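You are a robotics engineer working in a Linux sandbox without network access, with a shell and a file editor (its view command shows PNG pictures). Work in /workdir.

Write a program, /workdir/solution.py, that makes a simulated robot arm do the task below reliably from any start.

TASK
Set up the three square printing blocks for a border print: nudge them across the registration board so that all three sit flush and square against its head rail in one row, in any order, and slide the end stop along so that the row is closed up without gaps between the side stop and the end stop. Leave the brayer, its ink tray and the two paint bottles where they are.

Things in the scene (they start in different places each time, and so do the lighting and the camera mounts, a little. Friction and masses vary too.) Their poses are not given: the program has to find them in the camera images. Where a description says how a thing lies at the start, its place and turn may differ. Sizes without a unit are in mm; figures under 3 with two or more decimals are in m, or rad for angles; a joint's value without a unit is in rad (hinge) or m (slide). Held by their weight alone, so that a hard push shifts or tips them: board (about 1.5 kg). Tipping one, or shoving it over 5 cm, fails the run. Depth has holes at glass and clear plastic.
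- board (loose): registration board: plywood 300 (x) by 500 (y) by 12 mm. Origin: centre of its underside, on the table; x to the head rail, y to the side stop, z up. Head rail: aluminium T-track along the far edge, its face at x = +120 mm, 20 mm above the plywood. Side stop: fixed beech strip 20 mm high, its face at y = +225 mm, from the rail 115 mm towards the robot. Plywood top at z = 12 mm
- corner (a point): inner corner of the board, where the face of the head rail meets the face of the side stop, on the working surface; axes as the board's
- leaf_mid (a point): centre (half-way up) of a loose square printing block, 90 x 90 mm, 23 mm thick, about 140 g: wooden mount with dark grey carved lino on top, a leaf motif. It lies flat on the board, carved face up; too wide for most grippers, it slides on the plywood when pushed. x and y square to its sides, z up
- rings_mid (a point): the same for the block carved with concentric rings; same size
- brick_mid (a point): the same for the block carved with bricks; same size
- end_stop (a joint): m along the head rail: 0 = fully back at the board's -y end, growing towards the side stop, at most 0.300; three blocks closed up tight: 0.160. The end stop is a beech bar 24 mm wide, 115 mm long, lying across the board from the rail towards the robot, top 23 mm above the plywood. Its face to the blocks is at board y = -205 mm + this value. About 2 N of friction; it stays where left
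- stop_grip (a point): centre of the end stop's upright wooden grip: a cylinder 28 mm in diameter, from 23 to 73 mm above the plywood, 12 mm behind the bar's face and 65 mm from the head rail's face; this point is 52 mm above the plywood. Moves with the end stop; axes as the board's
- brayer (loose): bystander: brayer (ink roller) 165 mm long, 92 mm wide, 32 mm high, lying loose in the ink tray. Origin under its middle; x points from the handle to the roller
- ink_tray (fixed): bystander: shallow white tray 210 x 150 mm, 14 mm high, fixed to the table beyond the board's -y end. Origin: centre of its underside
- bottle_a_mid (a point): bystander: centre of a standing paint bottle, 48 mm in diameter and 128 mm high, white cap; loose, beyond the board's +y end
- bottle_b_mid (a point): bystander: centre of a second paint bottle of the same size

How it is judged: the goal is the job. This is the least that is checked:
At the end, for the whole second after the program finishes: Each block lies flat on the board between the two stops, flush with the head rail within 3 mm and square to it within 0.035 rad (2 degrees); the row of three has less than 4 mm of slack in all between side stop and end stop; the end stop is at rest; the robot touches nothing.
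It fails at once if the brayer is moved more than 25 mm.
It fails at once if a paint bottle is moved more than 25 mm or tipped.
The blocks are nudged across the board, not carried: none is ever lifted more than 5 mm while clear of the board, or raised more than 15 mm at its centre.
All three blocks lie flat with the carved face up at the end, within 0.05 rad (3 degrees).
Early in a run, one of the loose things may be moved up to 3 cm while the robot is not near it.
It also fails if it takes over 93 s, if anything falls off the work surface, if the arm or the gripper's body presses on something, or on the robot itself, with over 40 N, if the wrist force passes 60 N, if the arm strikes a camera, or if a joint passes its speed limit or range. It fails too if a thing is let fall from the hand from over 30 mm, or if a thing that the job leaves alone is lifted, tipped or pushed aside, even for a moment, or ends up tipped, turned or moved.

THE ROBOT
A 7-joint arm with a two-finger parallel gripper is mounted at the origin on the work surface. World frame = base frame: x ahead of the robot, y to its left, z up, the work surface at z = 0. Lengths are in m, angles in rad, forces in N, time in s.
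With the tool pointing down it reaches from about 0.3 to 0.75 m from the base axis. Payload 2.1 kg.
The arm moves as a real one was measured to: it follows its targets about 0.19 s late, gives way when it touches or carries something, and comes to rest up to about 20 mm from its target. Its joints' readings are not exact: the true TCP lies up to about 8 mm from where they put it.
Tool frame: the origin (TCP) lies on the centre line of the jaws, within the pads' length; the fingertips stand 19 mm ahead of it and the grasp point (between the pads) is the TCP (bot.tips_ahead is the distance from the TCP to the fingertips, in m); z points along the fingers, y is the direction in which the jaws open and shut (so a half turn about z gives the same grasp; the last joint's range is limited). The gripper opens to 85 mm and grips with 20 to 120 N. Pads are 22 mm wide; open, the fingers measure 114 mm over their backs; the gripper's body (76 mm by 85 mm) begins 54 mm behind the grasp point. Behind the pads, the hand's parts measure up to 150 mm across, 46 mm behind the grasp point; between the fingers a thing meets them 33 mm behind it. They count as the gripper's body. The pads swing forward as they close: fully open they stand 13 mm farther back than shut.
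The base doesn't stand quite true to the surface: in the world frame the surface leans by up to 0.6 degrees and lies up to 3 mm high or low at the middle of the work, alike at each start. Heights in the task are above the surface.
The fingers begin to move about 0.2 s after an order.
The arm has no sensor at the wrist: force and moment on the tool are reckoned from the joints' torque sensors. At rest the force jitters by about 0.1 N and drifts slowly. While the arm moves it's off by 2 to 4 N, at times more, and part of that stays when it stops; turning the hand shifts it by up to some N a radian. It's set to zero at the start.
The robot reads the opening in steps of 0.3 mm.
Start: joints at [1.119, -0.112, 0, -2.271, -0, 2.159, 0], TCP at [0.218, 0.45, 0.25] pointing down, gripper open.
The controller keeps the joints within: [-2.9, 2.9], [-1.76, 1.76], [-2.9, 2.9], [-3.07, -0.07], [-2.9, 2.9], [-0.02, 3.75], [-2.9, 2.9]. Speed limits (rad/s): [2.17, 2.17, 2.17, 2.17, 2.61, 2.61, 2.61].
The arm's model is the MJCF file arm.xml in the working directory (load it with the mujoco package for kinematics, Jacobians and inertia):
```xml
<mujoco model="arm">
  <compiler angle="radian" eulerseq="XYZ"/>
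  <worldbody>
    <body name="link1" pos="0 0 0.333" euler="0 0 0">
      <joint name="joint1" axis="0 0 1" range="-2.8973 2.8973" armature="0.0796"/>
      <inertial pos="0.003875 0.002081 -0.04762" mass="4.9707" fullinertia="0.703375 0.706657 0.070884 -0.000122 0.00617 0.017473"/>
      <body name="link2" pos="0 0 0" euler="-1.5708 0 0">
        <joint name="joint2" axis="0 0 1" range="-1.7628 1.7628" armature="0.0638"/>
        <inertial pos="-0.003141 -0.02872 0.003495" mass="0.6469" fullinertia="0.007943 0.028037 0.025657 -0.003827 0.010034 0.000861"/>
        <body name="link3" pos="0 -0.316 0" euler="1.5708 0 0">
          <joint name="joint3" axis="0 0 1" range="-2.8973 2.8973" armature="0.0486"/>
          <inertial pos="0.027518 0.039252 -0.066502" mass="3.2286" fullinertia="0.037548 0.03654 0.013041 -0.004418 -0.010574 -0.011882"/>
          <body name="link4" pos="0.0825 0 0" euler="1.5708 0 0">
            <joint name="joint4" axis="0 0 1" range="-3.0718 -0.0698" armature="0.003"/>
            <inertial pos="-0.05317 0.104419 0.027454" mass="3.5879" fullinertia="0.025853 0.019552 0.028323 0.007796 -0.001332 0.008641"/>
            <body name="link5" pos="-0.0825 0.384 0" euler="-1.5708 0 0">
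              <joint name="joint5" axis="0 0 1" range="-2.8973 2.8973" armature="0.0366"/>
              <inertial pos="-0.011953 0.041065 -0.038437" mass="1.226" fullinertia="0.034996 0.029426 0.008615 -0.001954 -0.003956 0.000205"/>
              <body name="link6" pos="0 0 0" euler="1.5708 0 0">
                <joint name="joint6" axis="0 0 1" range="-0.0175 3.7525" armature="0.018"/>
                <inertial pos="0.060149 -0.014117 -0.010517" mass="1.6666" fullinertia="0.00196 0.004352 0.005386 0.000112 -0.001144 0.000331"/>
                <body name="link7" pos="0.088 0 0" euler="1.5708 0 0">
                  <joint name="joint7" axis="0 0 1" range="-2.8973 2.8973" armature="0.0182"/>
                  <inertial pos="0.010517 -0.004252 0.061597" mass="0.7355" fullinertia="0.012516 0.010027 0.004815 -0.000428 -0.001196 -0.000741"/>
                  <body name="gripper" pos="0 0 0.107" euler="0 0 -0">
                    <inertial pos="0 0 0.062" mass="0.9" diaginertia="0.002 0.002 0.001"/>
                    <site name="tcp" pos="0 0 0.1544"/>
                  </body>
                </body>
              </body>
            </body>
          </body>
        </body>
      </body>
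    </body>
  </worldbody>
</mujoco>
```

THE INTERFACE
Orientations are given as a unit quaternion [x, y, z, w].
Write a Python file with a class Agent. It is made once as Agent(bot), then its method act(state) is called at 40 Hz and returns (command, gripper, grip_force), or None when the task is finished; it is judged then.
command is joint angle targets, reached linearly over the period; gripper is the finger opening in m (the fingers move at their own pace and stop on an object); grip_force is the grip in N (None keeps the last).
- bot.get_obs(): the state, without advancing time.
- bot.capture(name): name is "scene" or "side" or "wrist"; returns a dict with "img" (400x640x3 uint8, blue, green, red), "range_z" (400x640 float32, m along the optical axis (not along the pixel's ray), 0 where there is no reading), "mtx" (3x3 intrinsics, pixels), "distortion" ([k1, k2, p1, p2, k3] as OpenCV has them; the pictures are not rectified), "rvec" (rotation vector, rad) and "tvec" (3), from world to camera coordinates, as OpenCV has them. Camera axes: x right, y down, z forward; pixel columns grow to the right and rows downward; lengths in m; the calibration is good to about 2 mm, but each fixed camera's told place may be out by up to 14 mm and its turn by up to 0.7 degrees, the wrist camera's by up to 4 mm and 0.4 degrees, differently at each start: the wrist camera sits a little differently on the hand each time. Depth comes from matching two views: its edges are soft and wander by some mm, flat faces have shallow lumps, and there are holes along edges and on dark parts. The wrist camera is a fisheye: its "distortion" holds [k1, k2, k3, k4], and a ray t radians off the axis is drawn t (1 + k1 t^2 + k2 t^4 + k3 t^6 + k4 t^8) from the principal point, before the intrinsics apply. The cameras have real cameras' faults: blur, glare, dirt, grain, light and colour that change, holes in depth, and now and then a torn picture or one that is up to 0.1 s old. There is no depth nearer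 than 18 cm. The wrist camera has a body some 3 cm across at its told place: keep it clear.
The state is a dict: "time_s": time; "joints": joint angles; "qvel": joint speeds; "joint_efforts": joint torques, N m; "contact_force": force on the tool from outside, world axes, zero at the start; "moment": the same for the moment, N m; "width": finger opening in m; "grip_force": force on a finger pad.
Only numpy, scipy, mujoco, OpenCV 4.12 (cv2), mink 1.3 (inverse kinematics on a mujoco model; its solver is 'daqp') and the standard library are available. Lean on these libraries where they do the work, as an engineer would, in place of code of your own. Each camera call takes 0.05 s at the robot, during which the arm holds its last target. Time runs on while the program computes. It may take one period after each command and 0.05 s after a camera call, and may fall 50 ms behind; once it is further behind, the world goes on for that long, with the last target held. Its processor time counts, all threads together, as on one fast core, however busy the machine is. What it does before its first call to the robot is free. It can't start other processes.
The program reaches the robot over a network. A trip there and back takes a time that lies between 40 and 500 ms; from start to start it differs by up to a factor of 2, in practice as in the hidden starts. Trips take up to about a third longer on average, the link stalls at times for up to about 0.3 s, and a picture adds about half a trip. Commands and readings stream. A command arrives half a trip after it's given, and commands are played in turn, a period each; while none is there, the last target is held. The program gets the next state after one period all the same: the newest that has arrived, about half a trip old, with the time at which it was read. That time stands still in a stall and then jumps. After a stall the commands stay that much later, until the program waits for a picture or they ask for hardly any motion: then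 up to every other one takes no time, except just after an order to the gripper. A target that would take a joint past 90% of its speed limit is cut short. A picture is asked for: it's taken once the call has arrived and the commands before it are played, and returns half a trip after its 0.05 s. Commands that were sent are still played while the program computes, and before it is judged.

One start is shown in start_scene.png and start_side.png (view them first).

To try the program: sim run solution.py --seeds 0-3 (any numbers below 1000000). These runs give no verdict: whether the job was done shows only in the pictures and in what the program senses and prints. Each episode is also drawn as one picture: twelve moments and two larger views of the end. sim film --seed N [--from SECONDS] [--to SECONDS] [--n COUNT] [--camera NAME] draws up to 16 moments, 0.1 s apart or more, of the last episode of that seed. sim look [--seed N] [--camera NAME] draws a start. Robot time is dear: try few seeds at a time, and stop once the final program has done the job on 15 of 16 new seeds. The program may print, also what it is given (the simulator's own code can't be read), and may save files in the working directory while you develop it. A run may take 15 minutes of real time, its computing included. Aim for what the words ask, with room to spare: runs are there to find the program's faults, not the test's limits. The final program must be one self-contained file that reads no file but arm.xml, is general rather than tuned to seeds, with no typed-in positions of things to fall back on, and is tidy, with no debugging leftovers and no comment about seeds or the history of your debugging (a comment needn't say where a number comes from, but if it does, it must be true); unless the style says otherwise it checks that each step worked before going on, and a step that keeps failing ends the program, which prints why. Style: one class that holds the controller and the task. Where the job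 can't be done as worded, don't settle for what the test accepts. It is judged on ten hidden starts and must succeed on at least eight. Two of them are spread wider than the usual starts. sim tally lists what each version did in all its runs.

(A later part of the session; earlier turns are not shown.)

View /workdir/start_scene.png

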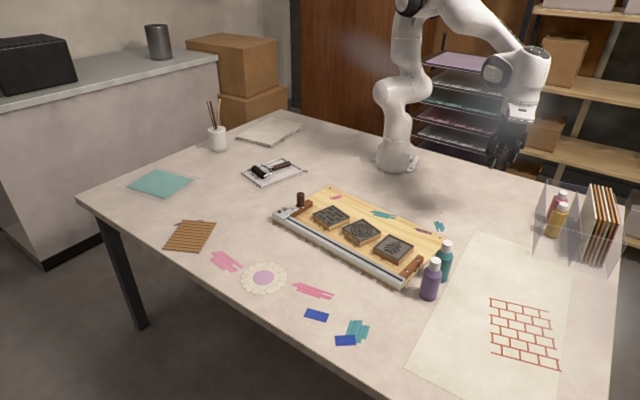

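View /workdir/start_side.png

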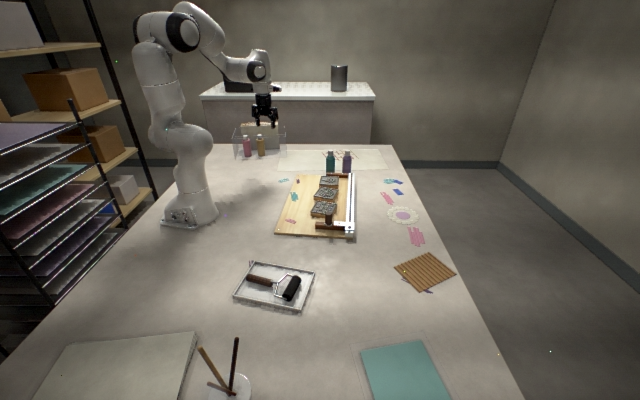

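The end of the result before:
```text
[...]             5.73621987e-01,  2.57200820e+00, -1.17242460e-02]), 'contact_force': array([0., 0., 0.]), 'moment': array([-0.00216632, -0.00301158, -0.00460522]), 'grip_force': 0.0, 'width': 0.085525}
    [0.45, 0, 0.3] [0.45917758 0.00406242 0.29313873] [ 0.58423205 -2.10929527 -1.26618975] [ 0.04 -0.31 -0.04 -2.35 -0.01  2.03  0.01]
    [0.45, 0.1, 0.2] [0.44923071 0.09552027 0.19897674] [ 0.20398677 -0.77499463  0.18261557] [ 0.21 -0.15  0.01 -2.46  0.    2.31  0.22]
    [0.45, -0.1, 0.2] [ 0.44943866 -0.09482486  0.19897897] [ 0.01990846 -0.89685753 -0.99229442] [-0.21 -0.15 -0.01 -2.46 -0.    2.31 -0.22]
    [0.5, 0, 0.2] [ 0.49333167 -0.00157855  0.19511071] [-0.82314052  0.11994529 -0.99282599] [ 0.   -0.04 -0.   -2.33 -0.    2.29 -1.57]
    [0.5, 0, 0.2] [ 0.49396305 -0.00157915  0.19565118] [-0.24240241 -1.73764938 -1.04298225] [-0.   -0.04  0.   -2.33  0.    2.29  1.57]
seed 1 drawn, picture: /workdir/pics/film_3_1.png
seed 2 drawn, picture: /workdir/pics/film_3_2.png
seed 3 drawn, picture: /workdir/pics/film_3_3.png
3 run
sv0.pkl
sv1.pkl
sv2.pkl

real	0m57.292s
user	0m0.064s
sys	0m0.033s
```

```bash
cd /workdir; cat > v.py <<'E'
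import pickle,cv2,numpy as np,mujoco
np.set_printoptions(precision=4,suppress=True,linewidth=150)
m=mujoco.MjModel.from_xml_path('arm.xml'); d=mujoco.MjData(m)
for k in range(3):
  caps,log=pickle.load(open(f'data/sv{k}.pkl','rb'))
  rows=[]
  for c in caps:
    R=cv2.Rodrigues(np.array(c['rvec']))[0]; C=-R.T@np.ravel(c['tvec'])
    d.qpos[:]=c['st']['joints']; mujoco.mj_kinematics(m,d); T=d.site_xmat[0].reshape(3,3)
    print(c['name'],c['st']['time_s'],C, T.T@(C-d.site_xpos[0]) , (T.T@R.T)[:,2],(T.T@R.T)[:,0])
  print(caps[0]['mtx'],caps[0]['distortion'],caps[3]['mtx'],caps[3]['distortion'])
  for c in caps[3:6]:
    z=c['range_z']; zz=cv2.applyColorMap(np.clip((z-.2)/.3*255,0,255).astype('u1'),cv2.COLORMAP_TURBO); zz[z==0]=0
    rows.append(np.hstack([c['img'],zz]))
  cv2.imwrite(f'pics/v{k}.png',np.vstack(rows))
E
python v.py
```

View /workdir/pics/v0.png

View /workdir/pics/film_3_2.png

```text
scene 0.0917 [1.4001 0.5962 0.7786] [ 0.6452  0.9994 -0.5344] [-0.7084 -0.4228  0.5652] [ 0.5003 -0.8656 -0.0205]
side 0.2083 [ 0.5085 -0.9875  0.6599] [-1.1682  0.8886 -0.4061] [ 0.7669 -0.3743  0.5214] [0.4236 0.9055 0.027 ]
wrist 0.325 [0.1696 0.4004 0.3711] [-0.066  -0.0222 -0.1231] [0.2588 0.0006 0.9659] [-0.0012 -1.      0.0009]
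wrist 3.9583 [0.3927 0.0241 0.4164] [-0.066  -0.0222 -0.1231] [0.2588 0.0006 0.9659] [-0.0012 -1.      0.0009]
wrist 7.5917 [0.3847 0.1168 0.3231] [-0.066  -0.0222 -0.1231] [0.2588 0.0006 0.9659] [-0.0012 -1.      0.0009]
wrist 11.2083 [ 0.3856 -0.0722  0.3232] [-0.066  -0.0222 -0.1231] [0.2588 0.0006 0.9659] [-0.0012 -1.      0.0009]
wrist 14.8417 [ 0.4704 -0.0671  0.3184] [-0.066  -0.0222 -0.1231] [0.2588 0.0006 0.9659] [-0.0012 -1.      0.0009]
wrist 18.4667 [0.5154 0.0648 0.3187] [-0.066  -0.0222 -0.1231] [0.2588 0.0006 0.9659] [-0.0012 -1.      0.0009]
[[391.42   0.   319.06]
 [  0.   390.97 198.53]
 [  0.     0.     1.  ]] [-0.0547  0.0615  0.0004  0.0008 -0.0205] [[419.3   0.  319.5]
 [  0.  419.  199.5]
 [  0.    0.    1. ]] [-0.012  0.     0.     0.   ]
scene 0.2167 [1.4107 0.6277 0.8028] [ 0.6781  0.995  -0.5587] [-0.7202 -0.3984  0.568 ] [ 0.4867 -0.8735  0.0044]
side 0.3333 [ 0.507  -0.9789  0.6832] [-1.1612  0.8835 -0.4294] [ 0.7632 -0.3561  0.5391] [ 0.4323  0.9016 -0.0165]
wrist 0.45 [0.1696 0.4004 0.3711] [-0.066  -0.0222 -0.1231] [0.2588 0.0006 0.9659] [-0.0012 -1.      0.0009]
wrist 4.0667 [0.3927 0.0241 0.4164] [-0.066  -0.0222 -0.1231] [0.2588 0.0006 0.9659] [-0.0012 -1.      0.0009]
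wrist 7.7 [0.3847 0.1168 0.323 ] [-0.066  -0.0222 -0.1231] [0.2588 0.0006 0.9659] [-0.0012 -1.      0.0009]
wrist 11.3333 [ 0.3856 -0.0724  0.3232] [-0.066  -0.0222 -0.1231] [0.2588 0.0006 0.9659] [-0.0012 -1.      0.0009]
wrist 14.95 [ 0.4704 -0.0671  0.3184] [-0.066  -0.0222 -0.1231] [0.2588 0.0006 0.9659] [-0.0012 -1.      0.0009]
wrist 18.5833 [0.5154 0.0648 0.3187] [-0.066  -0.0222 -0.1231] [0.2588 0.0006 0.9659] [-0.0012 -1.      0.0009]
[[391.42   0.   319.06]
 [  0.   390.97 198.53]
 [  0.     0.     1.  ]] [-0.0547  0.0615  0.0004  0.0008 -0.0205] [[419.3   0.  319.5]
 [  0.  419.  199.5]
 [  0.    0.    1. ]] [-0.012  0.     0.     0.   ]
scene 0.0917 [1.4125 0.6141 0.8045] [ 0.6666  1.0027 -0.5604] [-0.7189 -0.4006  0.5681] [ 0.486  -0.874  -0.0014]
side 0.2083 [ 0.488  -0.9694  0.6492] [-1.1608  0.8623 -0.3954] [ 0.7723 -0.3651  0.5198] [ 0.4333  0.9012 -0.0108]
wrist 0.325 [0.1696 0.4004 0.3711] [-0.066  -0.0222 -0.1231] [0.2589 0.0006 0.9659] [-0.0012 -1.      0.0009]
wrist 3.95 [0.3927 0.0241 0.4164] [-0.066  -0.0222 -0.1231] [0.2588 0.0006 0.9659] [-0.0012 -1.      0.0009]
wrist 7.575 [0.3847 0.1168 0.3231] [-0.066  -0.0222 -0.1231] [0.2588 0.0006 0.9659] [-0.0012 -1.      0.0009]
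wrist 11.2667 [ 0.3856 -0.0722  0.3232] [-0.066  -0.0222 -0.1231] [0.2588 0.0006 0.9659] [-0.0012 -1.      0.0009]
wrist 14.8917 [ 0.4704 -0.0671  0.3184] [-0.066  -0.0222 -0.1231] [0.2588 0.0006 0.9659] [-0.0012 -1.      0.0009]
wrist 18.525 [0.5154 0.0648 0.3187] [-0.066  -0.0222 -0.1231] [0.2588 0.0006 0.9659] [-0.0012 -1.      0.0009]
[[391.42   0.   319.06]
 [  0.   390.97 198.53]
 [  0.     0.     1.  ]] [-0.0547  0.0615  0.0004  0.0008 -0.0205] [[419.3   0.  319.5]
 [  0.  419.  199.5]
 [  0.    0.    1. ]] [-0.012  0.     0.     0.   ]
```

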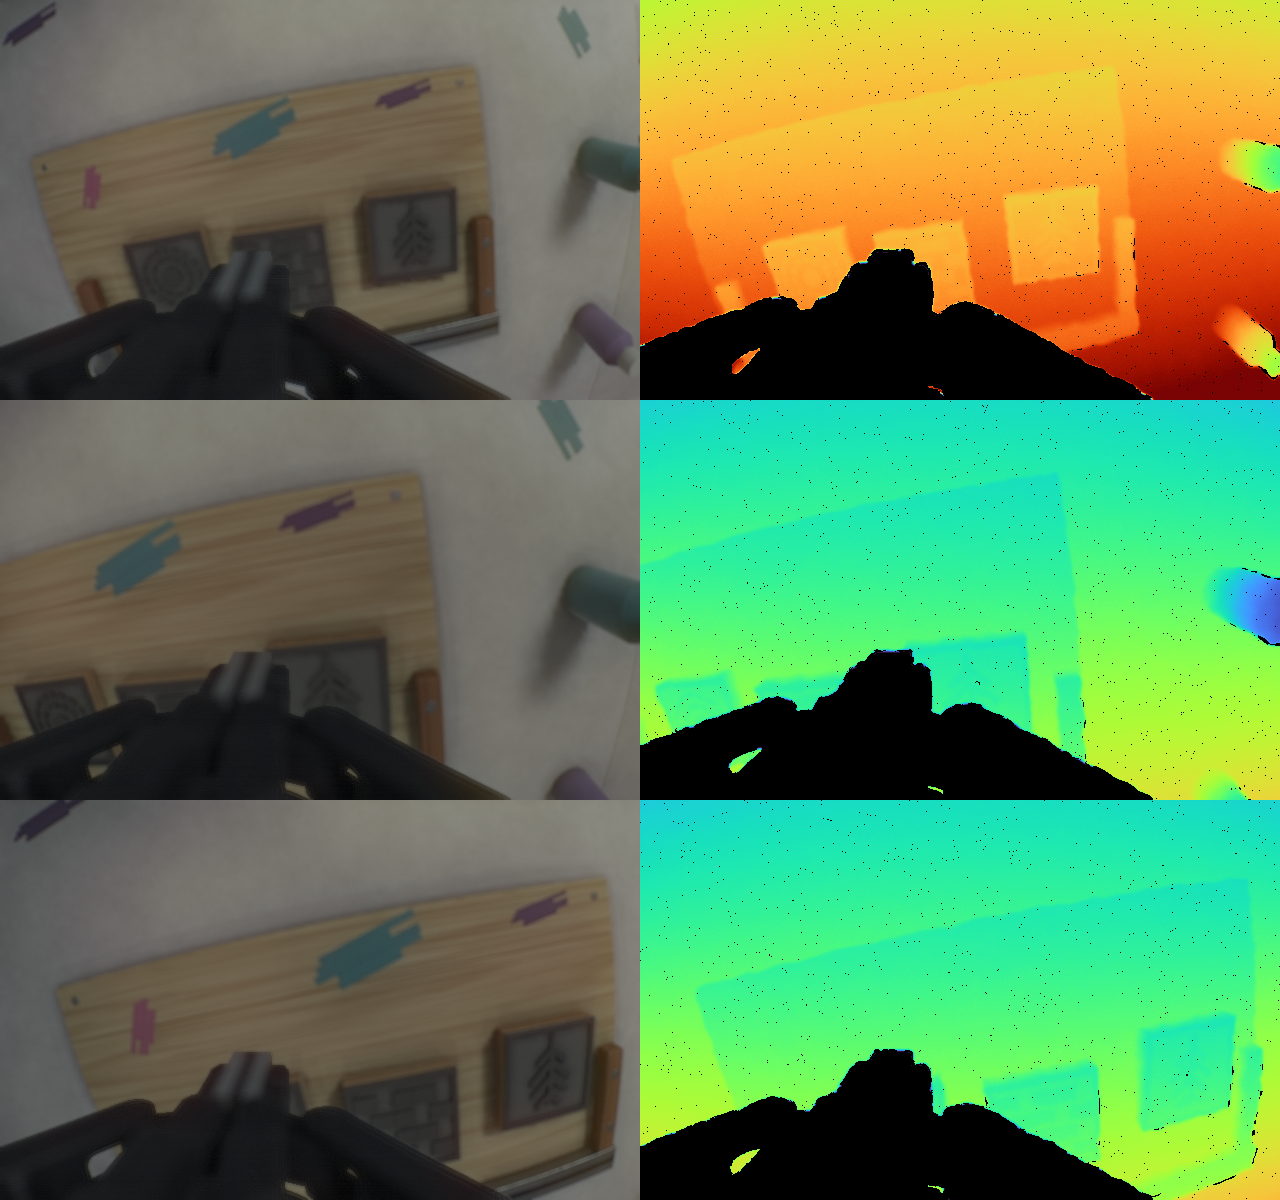

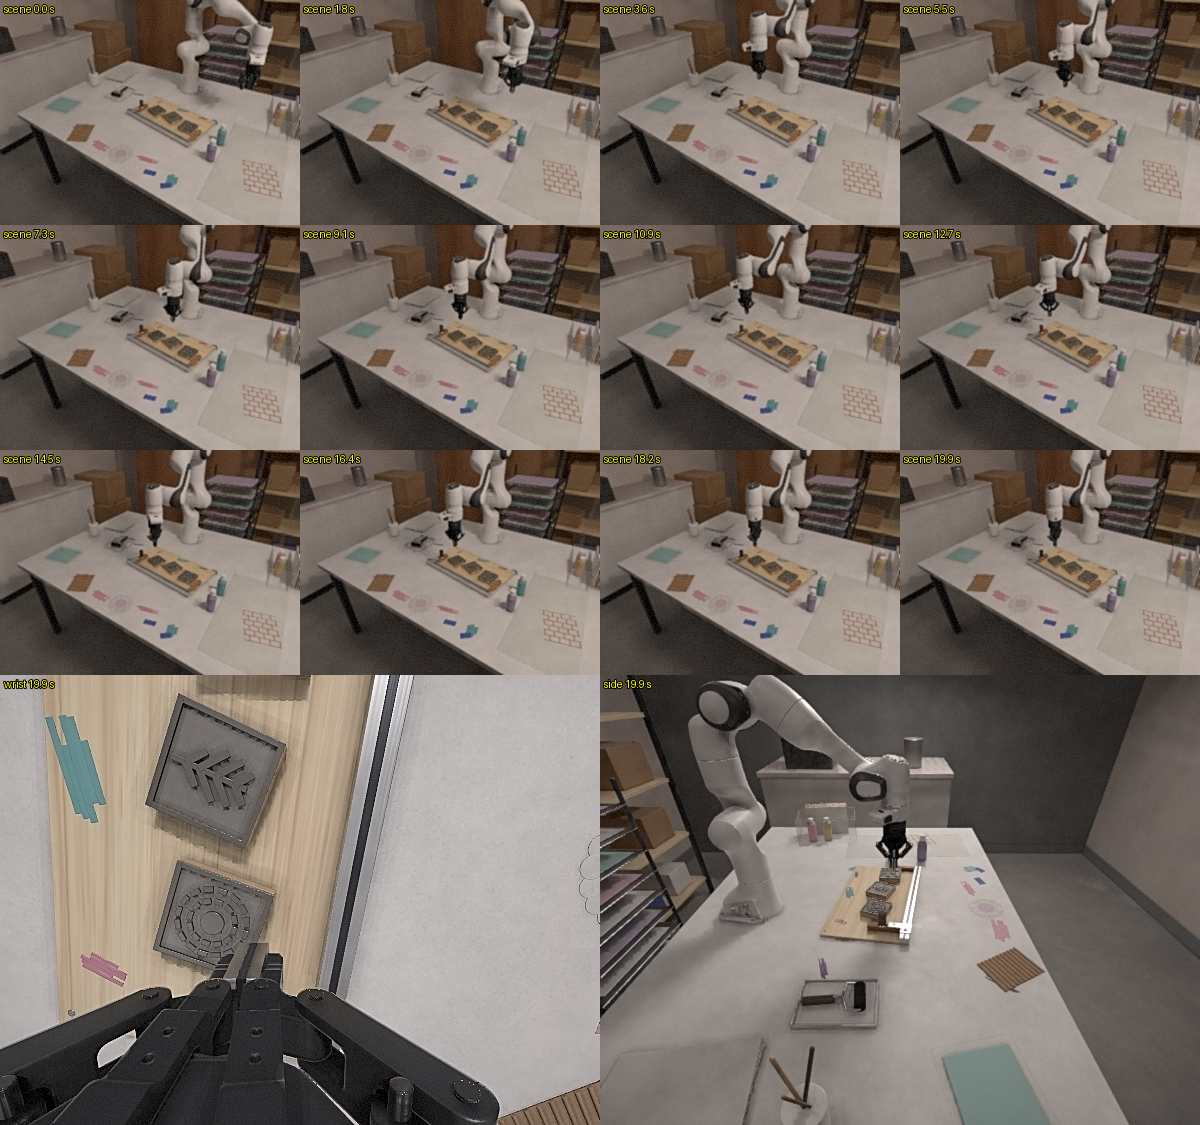

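```bash
cd /workdir; for s in $(seq 10 33); do sim look --seed $s | awk '{print $2}'; done > looks.txt; python - <<'E'
import cv2,numpy as np
ims=[cv2.resize(cv2.imread(f.strip())[150:320,200:490],None,fx=1.4,fy=1.4,interpolation=cv2.INTER_CUBIC) for f in open('looks.txt')]
cv2.imwrite('pics/m.png',np.vstack([np.hstack(ims[i:i+4]) for i in range(0,24,4)]))
E
cat > v2.py <<'E'
import pickle,cv2,numpy as np
def cloud(c):
    v,u=np.mgrid[:400,:640]; K=np.array(c['mtx']);D=np.array(c['distortion'],float)
    n=cv2.fisheye.undistortPoints(np.dstack([u,v]).astype('f8').reshape(-1,1,2),K,D).reshape(400,640,2)
    z=c['range_z']; P=np.dstack([n*z[...,None],z]); R=cv2.Rodrigues(np.array(c['rvec']))[0]
    return (P-np.ravel(c['tvec']))@R, z>0
rows=[]
for k in range(3):
  caps,log=pickle.load(open(f'data/sv{k}.pkl','rb')); row=[]
  for c in (caps[3],caps[6]):
    P,ok=cloud(c); h=P[...,2]
    zz=cv2.applyColorMap(np.clip((h+.01)/.06*255,0,255).astype('u1'),cv2.COLORMAP_TURBO); zz[~ok]=0
    row.append(zz)
  rows.append(np.hstack(row))
cv2.imwrite('pics/v.png',np.vstack(rows))
E
python v2.py
```

View /workdir/pics/m.png

View /workdir/pics/v.png

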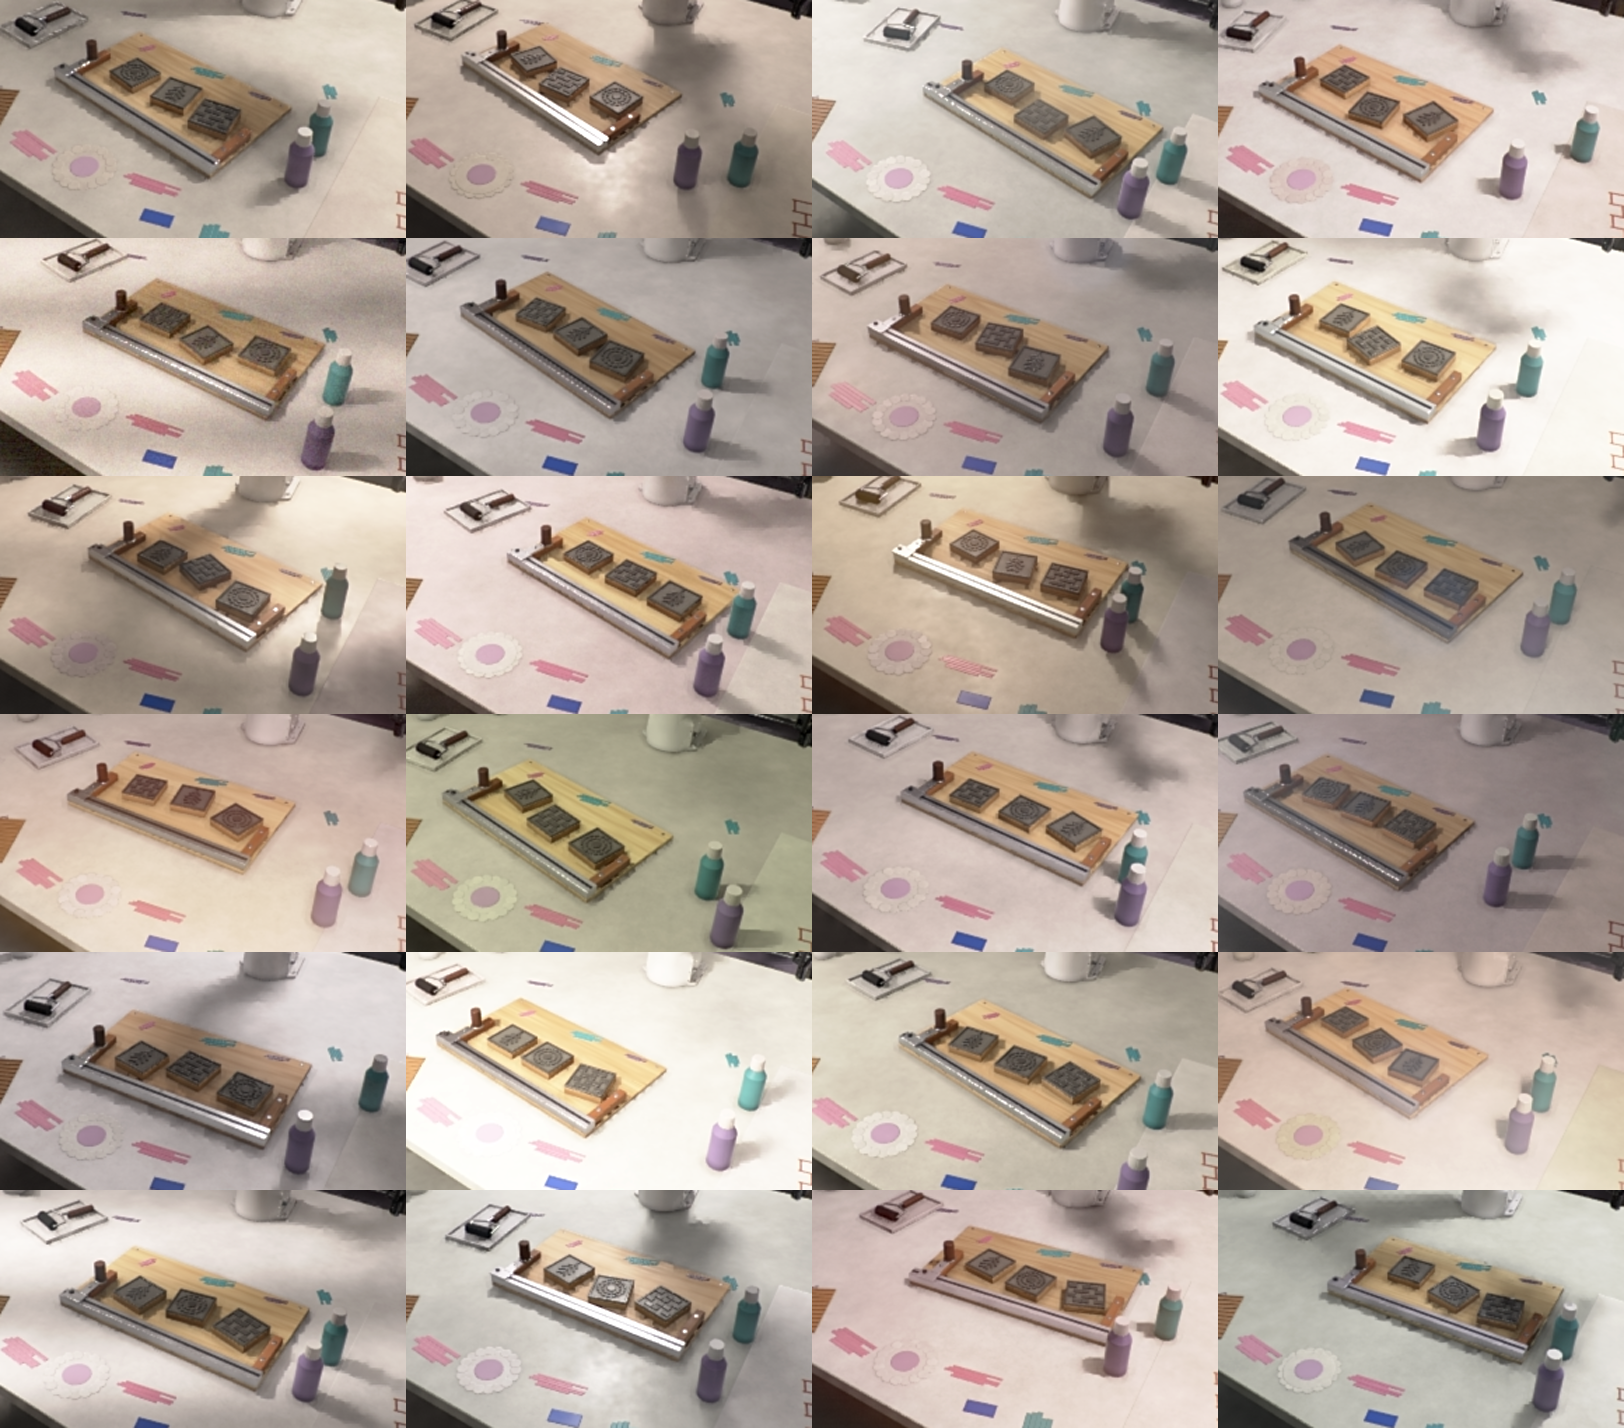

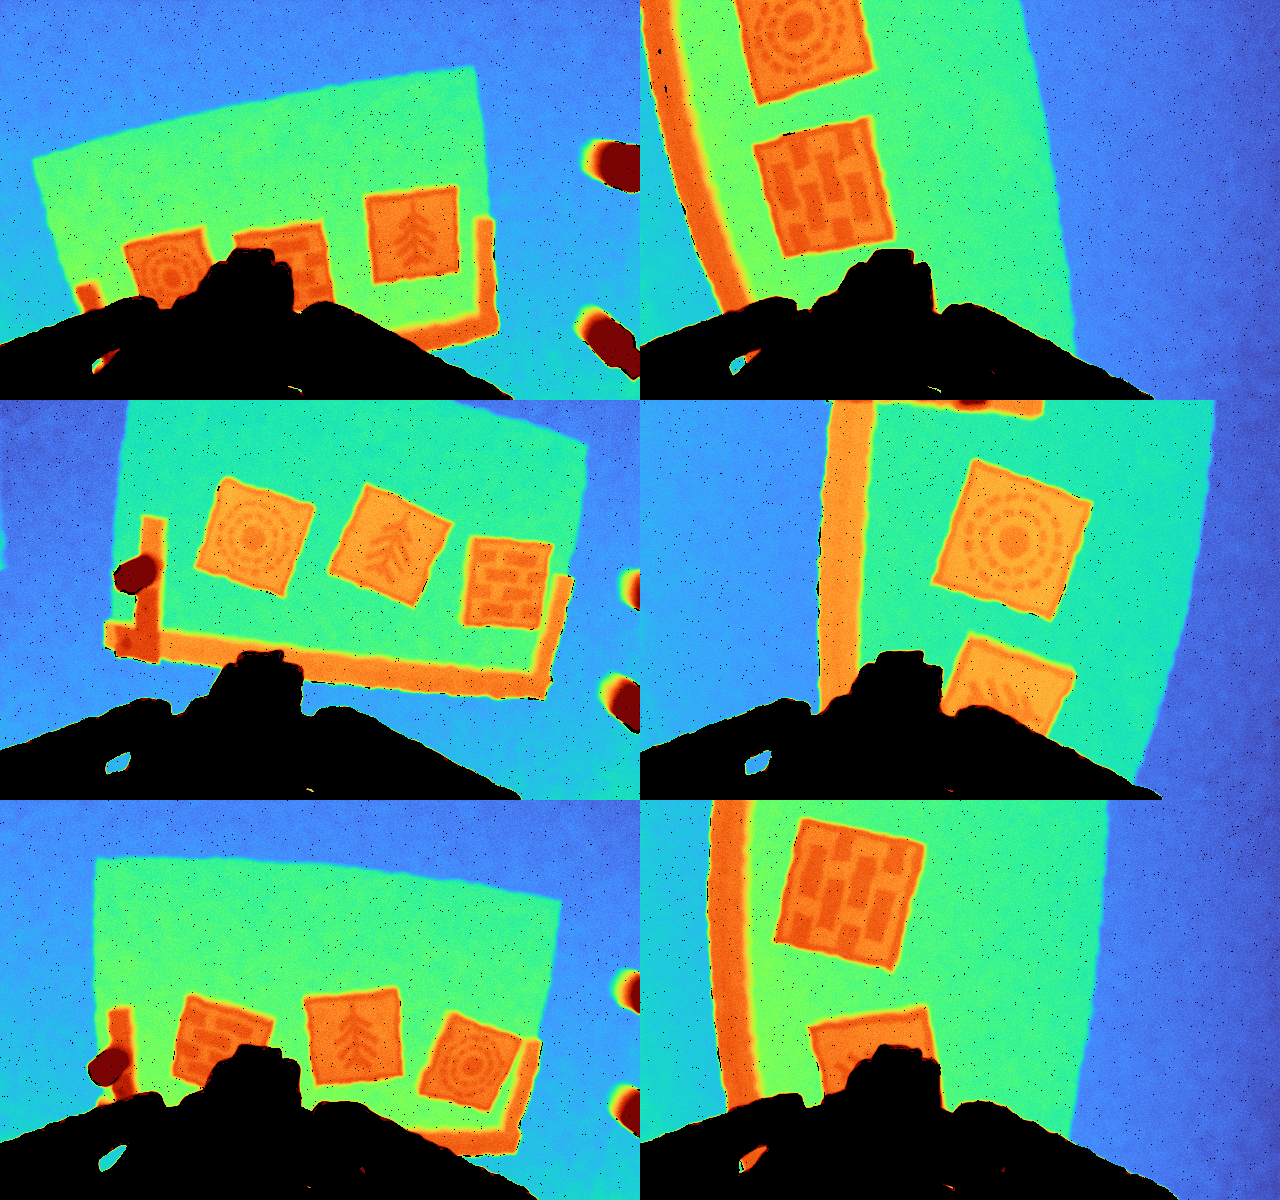

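```bash
cd /workdir; cat > idn.py <<'E'
import pickle,numpy as np,mujoco
np.set_printoptions(precision=3,suppress=True,linewidth=170)
m=mujoco.MjModel.from_xml_path('arm.xml'); d=mujoco.MjData(m)
for k in range(3):
  caps,log=pickle.load(open(f'data/sv{k}.pkl','rb'))
  t=np.array([l[0]['time_s'] for l in log]); q=np.array([l[0]['joints'] for l in log]); qc=np.array([l[1] for l in log]); v=np.array([l[0]['qvel'] for l in log]); tau=np.array([l[0]['joint_efforts'] for l in log]);F=np.array([l[0]['contact_force'] for l in log])
  print(t[:6],np.unique(np.diff(t).round(3),return_counts=True))
  for j in range(7):
    print(j,[ (n,np.abs(q[n:,j]-qc[:-n,j]).mean().round(4)) for n in [min(range(1,30),key=lambda n:np.abs(q[n:,j]-qc[:-n,j]).mean())]],end='')
  print()
  if k==0:
    for i in range(0,len(t),8):
      d.qpos[:]=q[i]; d.qvel[:]=0; mujoco.mj_forward(m,d)
      print(i,t[i].round(2),(qc[max(i-11,0)]-q[i])*1000,'v',v[i].round(2),'F',F[i].round(1))
E
python idn.py
```

```text
[0.    0.358 0.375 0.408 0.425 0.458] (array([0.   , 0.017, 0.025, 0.033, 0.067, 0.083, 0.142, 0.15 , 0.158, 0.358]), array([  3, 172, 347, 170,   1,   1,   2,   1,   1,   1]))
0 [(13, np.float64(0.0089))]1 [(18, np.float64(0.0118))]2 [(1, np.float64(0.0106))]3 [(21, np.float64(0.0114))]4 [(1, np.float64(0.003))]5 [(15, np.float64(0.012))]6 [(13, np.float64(0.0214))]
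0 0.0 [-0.011 -0.002 -0.    -0.001 -0.    -0.001  0.   ] v [-0. -0.  0.  0.  0.  0.  0.] F [0. 0. 0.]
8 0.53 [ 0.009 -0.71   0.007 -0.021 -0.007  0.009 -0.007] v [-0.    0.02 -0.    0.   -0.   -0.   -0.  ] F [-0.3 -0.   0.3]
16 0.73 [-2.148 -4.139  0.768 -0.164 -0.009 -0.243  0.035] v [-0.    0.01 -0.02 -0.   -0.   -0.   -0.  ] F [-0.5  0.  -0.4]
24 0.92 [-12.019  -8.418   5.959  -1.655  -0.269  -2.736   0.204] v [-0.16  0.   -0.02  0.   -0.    0.    0.  ] F [-1.3  2.3  0.1]
32 1.12 [-13.23  -19.195   9.091  -5.577  -0.906  -9.322   0.715] v [-0.39  0.   -0.03 -0.   -0.   -0.   -0.  ] F [ 0.5  1.6 -0.4]
40 1.33 [ -7.271 -33.29   12.768 -12.206  -1.977 -20.316   1.591] v [-0.58 -0.05 -0.04 -0.    0.   -0.01 -0.  ] F [-0.2  0.5  0.9]
48 1.53 [ -5.17  -41.243  16.031 -20.839  -3.467 -21.973   2.812] v [-0.73 -0.11 -0.05 -0.01  0.   -0.1  -0.  ] F [-0.   2.5  0.1]
56 1.73 [-19.552 -45.027  18.857 -25.489  -5.165 -21.765   4.197] v [-0.67 -0.13 -0.01 -0.05  0.   -0.09 -0.  ] F [-1.   1.7  0.5]
64 1.92 [-38.734 -48.443  16.969 -26.559  -6.991 -23.347   5.668] v [-0.79 -0.15 -0.03 -0.05 -0.   -0.09 -0.  ] F [-0.2  1.5  0.8]
72 2.12 [-35.894 -48.385  19.256 -26.679  -8.698 -22.9     7.079] v [-0.74 -0.15 -0.03 -0.05  0.   -0.09  0.  ] F [-1.4 -0.5 -0. ]
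80 2.33 [-26.231 -44.158  19.375 -23.882 -10.17  -21.693   8.28 ] v [-0.59 -0.13 -0.01 -0.06 -0.   -0.07  0.  ] F [-1.6 -0.3 -0.3]
88 2.53 [-22.86  -39.617  17.263 -20.059 -11.256 -21.595   9.137] v [-0.4  -0.1  -0.   -0.05  0.   -0.05  0.  ] F [-2.9 -0.  -0.6]
96 2.72 [-21.267 -35.961  15.422 -16.657 -11.883 -22.014   9.654] v [-0.21 -0.05  0.   -0.03  0.   -0.02 -0.  ] F [-2.9  0.4 -1. ]
104 2.93 [-17.675 -32.837  14.723 -13.777 -12.152 -22.312   9.834] v [-0.05 -0.02  0.   -0.01 -0.   -0.    0.  ] F [-3.4  0.5 -0.3]
112 3.12 [-17.6   -32.109  14.658 -12.707 -12.157 -22.517   9.845] v [-0.  0. -0. -0. -0.  0.  0.] F [-3.2  1.  -0.1]
120 3.33 [-17.579 -32.085  14.663 -12.407 -12.183 -22.554   9.871] v [-0.  0. -0. -0.  0.  0. -0.] F [-3.2  1.  -0.1]
128 3.52 [-17.579 -32.128  14.638 -12.423 -12.168 -22.523   9.881] v [-0.  0. -0.  0.  0. -0.  0.] F [-3.1  1.1 -0. ]
136 3.73 [-17.576 -32.114  14.651 -12.416 -12.151 -22.515   9.874] v [-0. -0. -0. -0. -0. -0. -0.] F [-3.2  1.1 -0.1]
144 4.06 [-17.581 -32.108  14.659 -12.411 -12.175 -22.525   9.881] v [ 0.  0. -0.  0. -0.  0. -0.] F [-3.1  1.3 -0.2]
152 4.26 [-17.553 -32.101  14.674 -12.399 -12.15  -22.524   9.899] v [ 0.  0.  0. -0. -0.  0. -0.] F [-3.1  1.2 -0.2]
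160 4.47 [-16.079 -30.753  15.008 -12.033 -12.041 -20.188  11.642] v [-0.   -0.   -0.   -0.01 -0.    0.    0.  ] F [-3.4  0.9 -0.5]
168 4.66 [ -9.926 -25.255  15.243 -11.349 -11.551 -10.612  18.974] v [-0.    0.    0.02 -0.03  0.   -0.   -0.  ] F [-3.3  0.3 -0.1]
176 4.87 [ -2.677 -14.137  11.83   -9.092 -10.636   7.682  28.253] v [ 0.06  0.    0.03 -0.06  0.    0.04  0.08] F [-2.1 -0.1  1.1]
184 5.06 [-1.582 -3.957 10.599 -6.102 -9.243 15.05  29.385] v [ 0.11  0.07  0.03 -0.08  0.    0.16  0.13] F [-2.6  0.1  0.7]
192 5.26 [-2.212 -3.059  9.837 -4.569 -7.48  14.501 28.348] v [ 0.13  0.12  0.03 -0.08  0.    0.2   0.15] F [-2.2  1.4  0.6]
200 5.47 [-3.595 -6.02   9.339 -4.304 -5.532 12.269 26.4  ] v [ 0.13  0.12  0.03 -0.08 -0.    0.21  0.16] F [-2.6 -0.3  0.8]
208 5.67 [-3.711 -6.893  9.289 -5.058 -3.555 12.748 25.921] v [ 0.12  0.11  0.03 -0.08 -0.    0.19  0.15] F [-3.1  0.1  0.1]
216 5.86 [-2.749 -6.28   9.635 -6.245 -1.806 15.025 26.772] v [ 0.11  0.1   0.03 -0.07 -0.    0.16  0.13] F [-2.7 -0.5  0.2]
224 6.06 [-2.657 -6.492  9.977 -6.755 -0.421 15.794 26.712] v [ 0.08  0.07  0.02 -0.05 -0.    0.12  0.09] F [-2.2  0.4  0.2]
232 6.26 [-2.468 -6.68  10.461 -7.282  0.53  16.572 26.929] v [ 0.04  0.04  0.01 -0.03 -0.    0.07  0.06] F [-3.6  1.1 -0. ]
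240 6.47 [-2.367 -6.793 11.043 -7.661  0.968 16.967 27.15 ] v [ 0.02  0.01  0.   -0.01 -0.    0.03  0.02] F [-3.6  0.9 -0.3]
248 6.66 [-1.911 -6.409 11.367 -7.961  1.078 17.43  27.576] v [-0. -0.  0. -0. -0.  0.  0.] F [-2.9  0.8 -0.1]
256 6.86 [-1.899 -6.418 11.368 -7.975  1.077 17.228 27.564] v [0. 0. 0. 0. 0. 0. 0.] F [-2.8  1.  -0.1]
264 7.06 [-1.891 -6.42  11.357 -7.965  1.097 17.227 27.55 ] v [-0. -0. -0. -0.  0. -0.  0.] F [-2.9  0.9 -0. ]
272 7.27 [-1.896 -6.423 11.395 -7.988  1.094 17.212 27.552] v [-0. -0. -0.  0.  0.  0.  0.] F [-2.8  0.9 -0. ]
280 7.47 [-1.904 -6.408 11.372 -7.956  1.096 17.238 27.547] v [0. 0. 0. 0. 0. 0. 0.] F [-2.9  0.8  0.1]
288 7.78 [-1.902 -6.416 11.361 -7.982  1.107 17.217 27.552] v [-0.  0.  0. -0. -0. -0. -0.] F [-2.9  0.8 -0. ]
296 7.98 [-2.727 -6.396 11.339 -7.942  1.059 17.214 26.713] v [ 0.   -0.01 -0.   -0.   -0.    0.   -0.  ] F [-2.9  0.7  0.1]
304 8.19 [-10.445  -6.419  10.968  -7.957   1.011  17.143  17.971] v [-0.03 -0.    0.   -0.   -0.    0.   -0.  ] F [-2.8  1.4  0.1]
312 8.38 [-17.247  -6.408  10.035  -8.      0.796  17.062  -4.813] v [-0.13 -0.    0.    0.   -0.    0.    0.  ] F [-3.   1.2  0.6]
320 8.58 [-17.43   -6.414   8.542  -7.97    0.456  16.977 -22.028] v [-0.23  0.   -0.    0.   -0.   -0.   -0.2 ] F [-2.8  1.  -0.1]
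328 8.79 [-13.459  -6.393   8.938  -7.997   0.029  16.925 -20.8  ] v [-0.29 -0.   -0.02 -0.    0.    0.   -0.29] F [-2.5  2.1  0.1]
336 8.99 [-12.605  -6.43   10.023  -7.957  -0.508  16.887 -19.765] v [-0.31  0.   -0.02  0.    0.   -0.   -0.33] F [-2.3  1.5 -0.7]
344 9.18 [-15.128  -6.414  10.46   -7.969  -1.069  16.908 -22.076] v [-0.31 -0.   -0.02 -0.    0.   -0.   -0.33] F [-1.6  0.5  0.4]
352 9.39 [-12.892  -6.413  10.714  -7.977  -1.595  16.919 -19.739] v [-0.28 -0.   -0.01  0.   -0.    0.   -0.29] F [-2.7  0.7 -0.4]
360 9.59 [-13.644  -6.44   10.36   -7.961  -2.041  16.909 -20.702] v [-0.22  0.   -0.01 -0.   -0.   -0.   -0.23] F [-2.2  1.4  0.5]
368 9.78 [-15.8    -6.408   9.508  -7.965  -2.405  16.93  -23.427] v [-0.14 -0.   -0.    0.    0.    0.   -0.15] F [-3.5  0.3  0.7]
376 9.99 [-15.849  -6.413   8.638  -7.971  -2.57   16.906 -23.851] v [-0.06 -0.    0.   -0.   -0.   -0.   -0.07] F [-3.6 -0.1 -1. ]
384 10.18 [-17.33   -6.425   8.254  -7.991  -2.618  16.913 -25.226] v [-0.01  0.   -0.    0.    0.    0.   -0.01] F [-2.2  0.1  0. ]
392 10.39 [-17.748  -6.397   8.223  -7.991  -2.682  16.923 -25.384] v [-0.  0. -0.  0. -0.  0. -0.] F [-2.3  0.  -0.3]
400 10.58 [-17.759  -6.411   8.197  -7.971  -2.668  16.916 -25.321] v [ 0. -0.  0. -0.  0. -0.  0.] F [-2.2  0.1 -0. ]
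408 10.78 [-17.773  -6.406   8.237  -7.976  -2.668  16.903 -25.348] v [ 0. -0.  0.  0.  0. -0. -0.] F [-2.2  0.2 -0.1]
416 10.98 [-17.77   -6.419   8.24   -7.97   -2.653  16.883 -25.334] v [-0. -0. -0. -0. -0. -0.  0.] F [-2.2  0.2 -0.1]
424 11.32 [-17.78   -6.426   8.229  -7.977  -2.654  16.915 -25.349] v [ 0.  0.  0. -0.  0. -0. -0.] F [-2.1  0.1 -0. ]
432 11.52 [-17.745  -6.418   8.222  -7.948  -2.643  16.898 -24.062] v [ 0.   -0.   -0.   -0.    0.    0.   -0.03] F [-2.  0.  0.]
440 11.71 [-16.016  -5.458   8.3    -6.893  -2.643  16.772 -19.407] v [-0.   -0.    0.    0.   -0.    0.   -0.15] F [-2.2 -0.3 -0.5]
448 11.91 [ -8.932  -2.156   8.753  -2.429  -2.533  15.015 -13.471] v [ 0.01  0.01 -0.    0.    0.    0.01 -0.38] F [-2.  -0.5 -0.7]
456 12.11 [ -4.498   3.221   9.42    6.618  -2.36   10.312 -10.741] v [ 0.09  0.02  0.   -0.   -0.    0.02 -0.59] F [-2.  -0.9 -0.1]
464 12.32 [-6.314  9.442  8.54  17.116 -2.089  5.168 -7.322] v [ 0.13  0.05  0.01  0.04 -0.   -0.   -0.8 ] F [-1.8 -0.8  0.1]
472 12.51 [ -5.628  12.934   8.016  21.147  -1.747   2.932 -17.872] v [ 0.15  0.07  0.01  0.08 -0.   -0.   -0.94] F [-1.3  0.5  1.6]
480 12.71 [ -5.52   13.124   7.778  22.186  -1.342   0.5   -21.488] v [ 0.16  0.09  0.01  0.09 -0.   -0.   -1.  ] F [-0.8  0.   0.1]
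488 12.91 [ -5.502  12.33    7.573  22.808  -0.946  -1.979 -25.028] v [ 0.15  0.09  0.01  0.09  0.   -0.   -0.95] F [ 0.9 -0.  -0.8]
496 13.11 [ -5.537  11.316   7.53   23.1    -0.596  -4.149 -27.726] v [ 0.13  0.08  0.01  0.08 -0.    0.   -0.8 ] F [ 0.4  0.6 -0.2]
504 13.31 [ -5.53   10.229   7.679  23.071  -0.327  -5.879 -29.05 ] v [ 0.09  0.06  0.01  0.06  0.   -0.   -0.6 ] F [1.  1.6 0.1]
512 13.51 [ -5.453   9.06    8.016  22.685  -0.14   -7.07  -28.689] v [ 0.06  0.04  0.    0.04 -0.   -0.   -0.36] F [1.5 2.  1.3]
520 13.72 [ -5.523   7.862   8.394  21.942  -0.048  -7.645 -25.138] v [ 0.02  0.02 -0.    0.01 -0.    0.   -0.14] F [ 1.1  1.8 -0.5]
528 13.91 [ -5.157   7.303   8.491  21.433  -0.036  -7.779 -21.945] v [-0.    0.   -0.    0.    0.    0.   -0.03] F [ 1.4  2.1 -1.2]
536 14.12 [ -5.135   7.192   8.502  21.245  -0.045  -7.767 -19.036] v [ 0.   -0.   -0.   -0.    0.    0.   -0.01] F [ 1.4  2.1 -1.1]
544 14.32 [ -5.14    7.177   8.485  21.233  -0.024  -7.797 -18.598] v [-0.  0.  0.  0.  0.  0. -0.] F [ 1.3  2.1 -1.1]
552 14.52 [ -5.117   7.179   8.501  21.247  -0.025  -7.772 -18.556] v [-0. -0. -0.  0.  0. -0. -0.] F [ 1.3  2.2 -1.1]
560 14.72 [ -5.132   7.193   8.495  21.214  -0.013  -7.787 -18.519] v [ 0. -0.  0. -0. -0. -0.  0.] F [ 1.3  2.2 -1.1]
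568 15.03 [ -5.119   7.204   8.485  21.295  -0.024  -7.768 -18.518] v [ 0.  0.  0.  0.  0. -0.  0.] F [ 1.3  2.2 -1. ]
576 15.23 [ -5.152   7.182   8.52   21.242  -0.018  -7.806 -12.318] v [-0.  0.  0. -0.  0.  0.  0.] F [ 1.3  2.2 -1. ]
584 15.43 [-5.218  7.181  8.578 21.244 -0.03  -7.793  2.934] v [ 0.   -0.   -0.   -0.   -0.    0.    0.54] F [ 1.6  1.5 -0.2]
592 15.63 [-5.369  7.167  8.741 21.234 -0.021 -7.786  1.058] v [-0.    0.   -0.    0.    0.    0.    1.12] F [ 0.1  0.  -0.9]
600 15.83 [-5.683  7.186  9.057 21.03   0.014 -7.784 62.274] v [-0.   -0.   -0.    0.    0.   -0.    1.38] F [-0.7  0.6 -0.7]
608 16.03 [ -6.111   7.159   9.465  20.748   0.021  -7.791 100.421] v [ 0.   -0.   -0.    0.   -0.    0.    1.96] F [-2.3 -0.6  0.6]
616 16.23 [ -6.599   7.186   9.931  20.344   0.045  -7.774 141.576] v [ 0.   -0.    0.    0.    0.    0.    2.03] F [-1.8  0.2  0.4]
624 16.44 [ -7.119   7.17   10.445  20.004   0.069  -7.774 187.781] v [ 0.    0.   -0.    0.    0.   -0.    2.03] F [-2.8  0.7  0.2]
632 16.63 [ -7.592   7.166  10.929  19.835   0.101  -7.788 244.047] v [-0.   -0.   -0.   -0.    0.   -0.    2.03] F [-3.7  2.1  0.2]
640 16.83 [ -7.993   7.178  11.352  19.853   0.154  -7.779 216.057] v [ 0.   -0.    0.    0.    0.    0.    2.03] F [-4.4  2.4  0.1]
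648 17.04 [ -8.312   7.175  11.665  19.845   0.128  -7.798 105.96 ] v [-0.    0.   -0.   -0.   -0.   -0.    1.41] F [-3.9  2.9  0.7]
656 17.24 [-8.479  7.18  11.846 19.846  0.161 -7.814 66.025] v [ 0.   -0.   -0.    0.   -0.    0.    0.68] F [-4.   4.5  0.1]
664 17.44 [-8.552  7.119 11.895 19.844  0.144 -7.76  42.673] v [ 0.   -0.    0.    0.   -0.    0.    0.22] F [-3.3  3.8 -0.3]
672 17.63 [-8.567  7.036 11.928 19.84   0.182 -7.778 28.43 ] v [ 0.    0.    0.    0.   -0.   -0.    0.04] F [-3.4  4.1 -0.1]
680 17.83 [-8.56   7.017 11.922 19.847  0.146 -7.755 24.868] v [-0.    0.    0.   -0.    0.   -0.    0.01] F [-3.4  4.4 -0.1]
688 18.03 [-8.562  7.045 11.925 19.853  0.162 -7.768 24.302] v [ 0. -0.  0. -0.  0. -0.  0.] F [-3.5  4.3 -0.1]
696 18.23 [-8.551  7.044 11.914 19.855  0.177 -7.766 24.195] v [ 0.  0.  0.  0. -0. -0.  0.] F [-3.5  4.3 -0.1]
[0.    0.475 0.5   0.517 0.55  0.575] (array([0.   , 0.008, 0.017, 0.025, 0.033, 0.133, 0.15 , 0.158, 0.167, 0.475]), array([  9,   1, 150, 385, 147,   1,   2,   1,   2,   1]))
0 [(12, np.float64(0.0089))]1 [(18, np.float64(0.0116))]2 [(1, np.float64(0.0107))]3 [(21, np.float64(0.0114))]4 [(1, np.float64(0.003))]5 [(15, np.float64(0.0119))]6 [(12, np.float64(0.0238))]
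[0.    0.35  0.375 0.4   0.433 0.45 ] (array([0.   , 0.008, 0.017, 0.025, 0.033, 0.058, 0.108, 0.15 , 0.217, 0.233, 0.35 ]), array([ 12,   1, 164, 351, 163,   1,   1,   3,   1,   1,   1]))
0 [(12, np.float64(0.0087))]1 [(18, np.float64(0.0116))]2 [(1, np.float64(0.0107))]3 [(21, np.float64(0.0114))]4 [(1, np.float64(0.003))]5 [(15, np.float64(0.0118))]6 [(20, np.float64(0.0333))]
```

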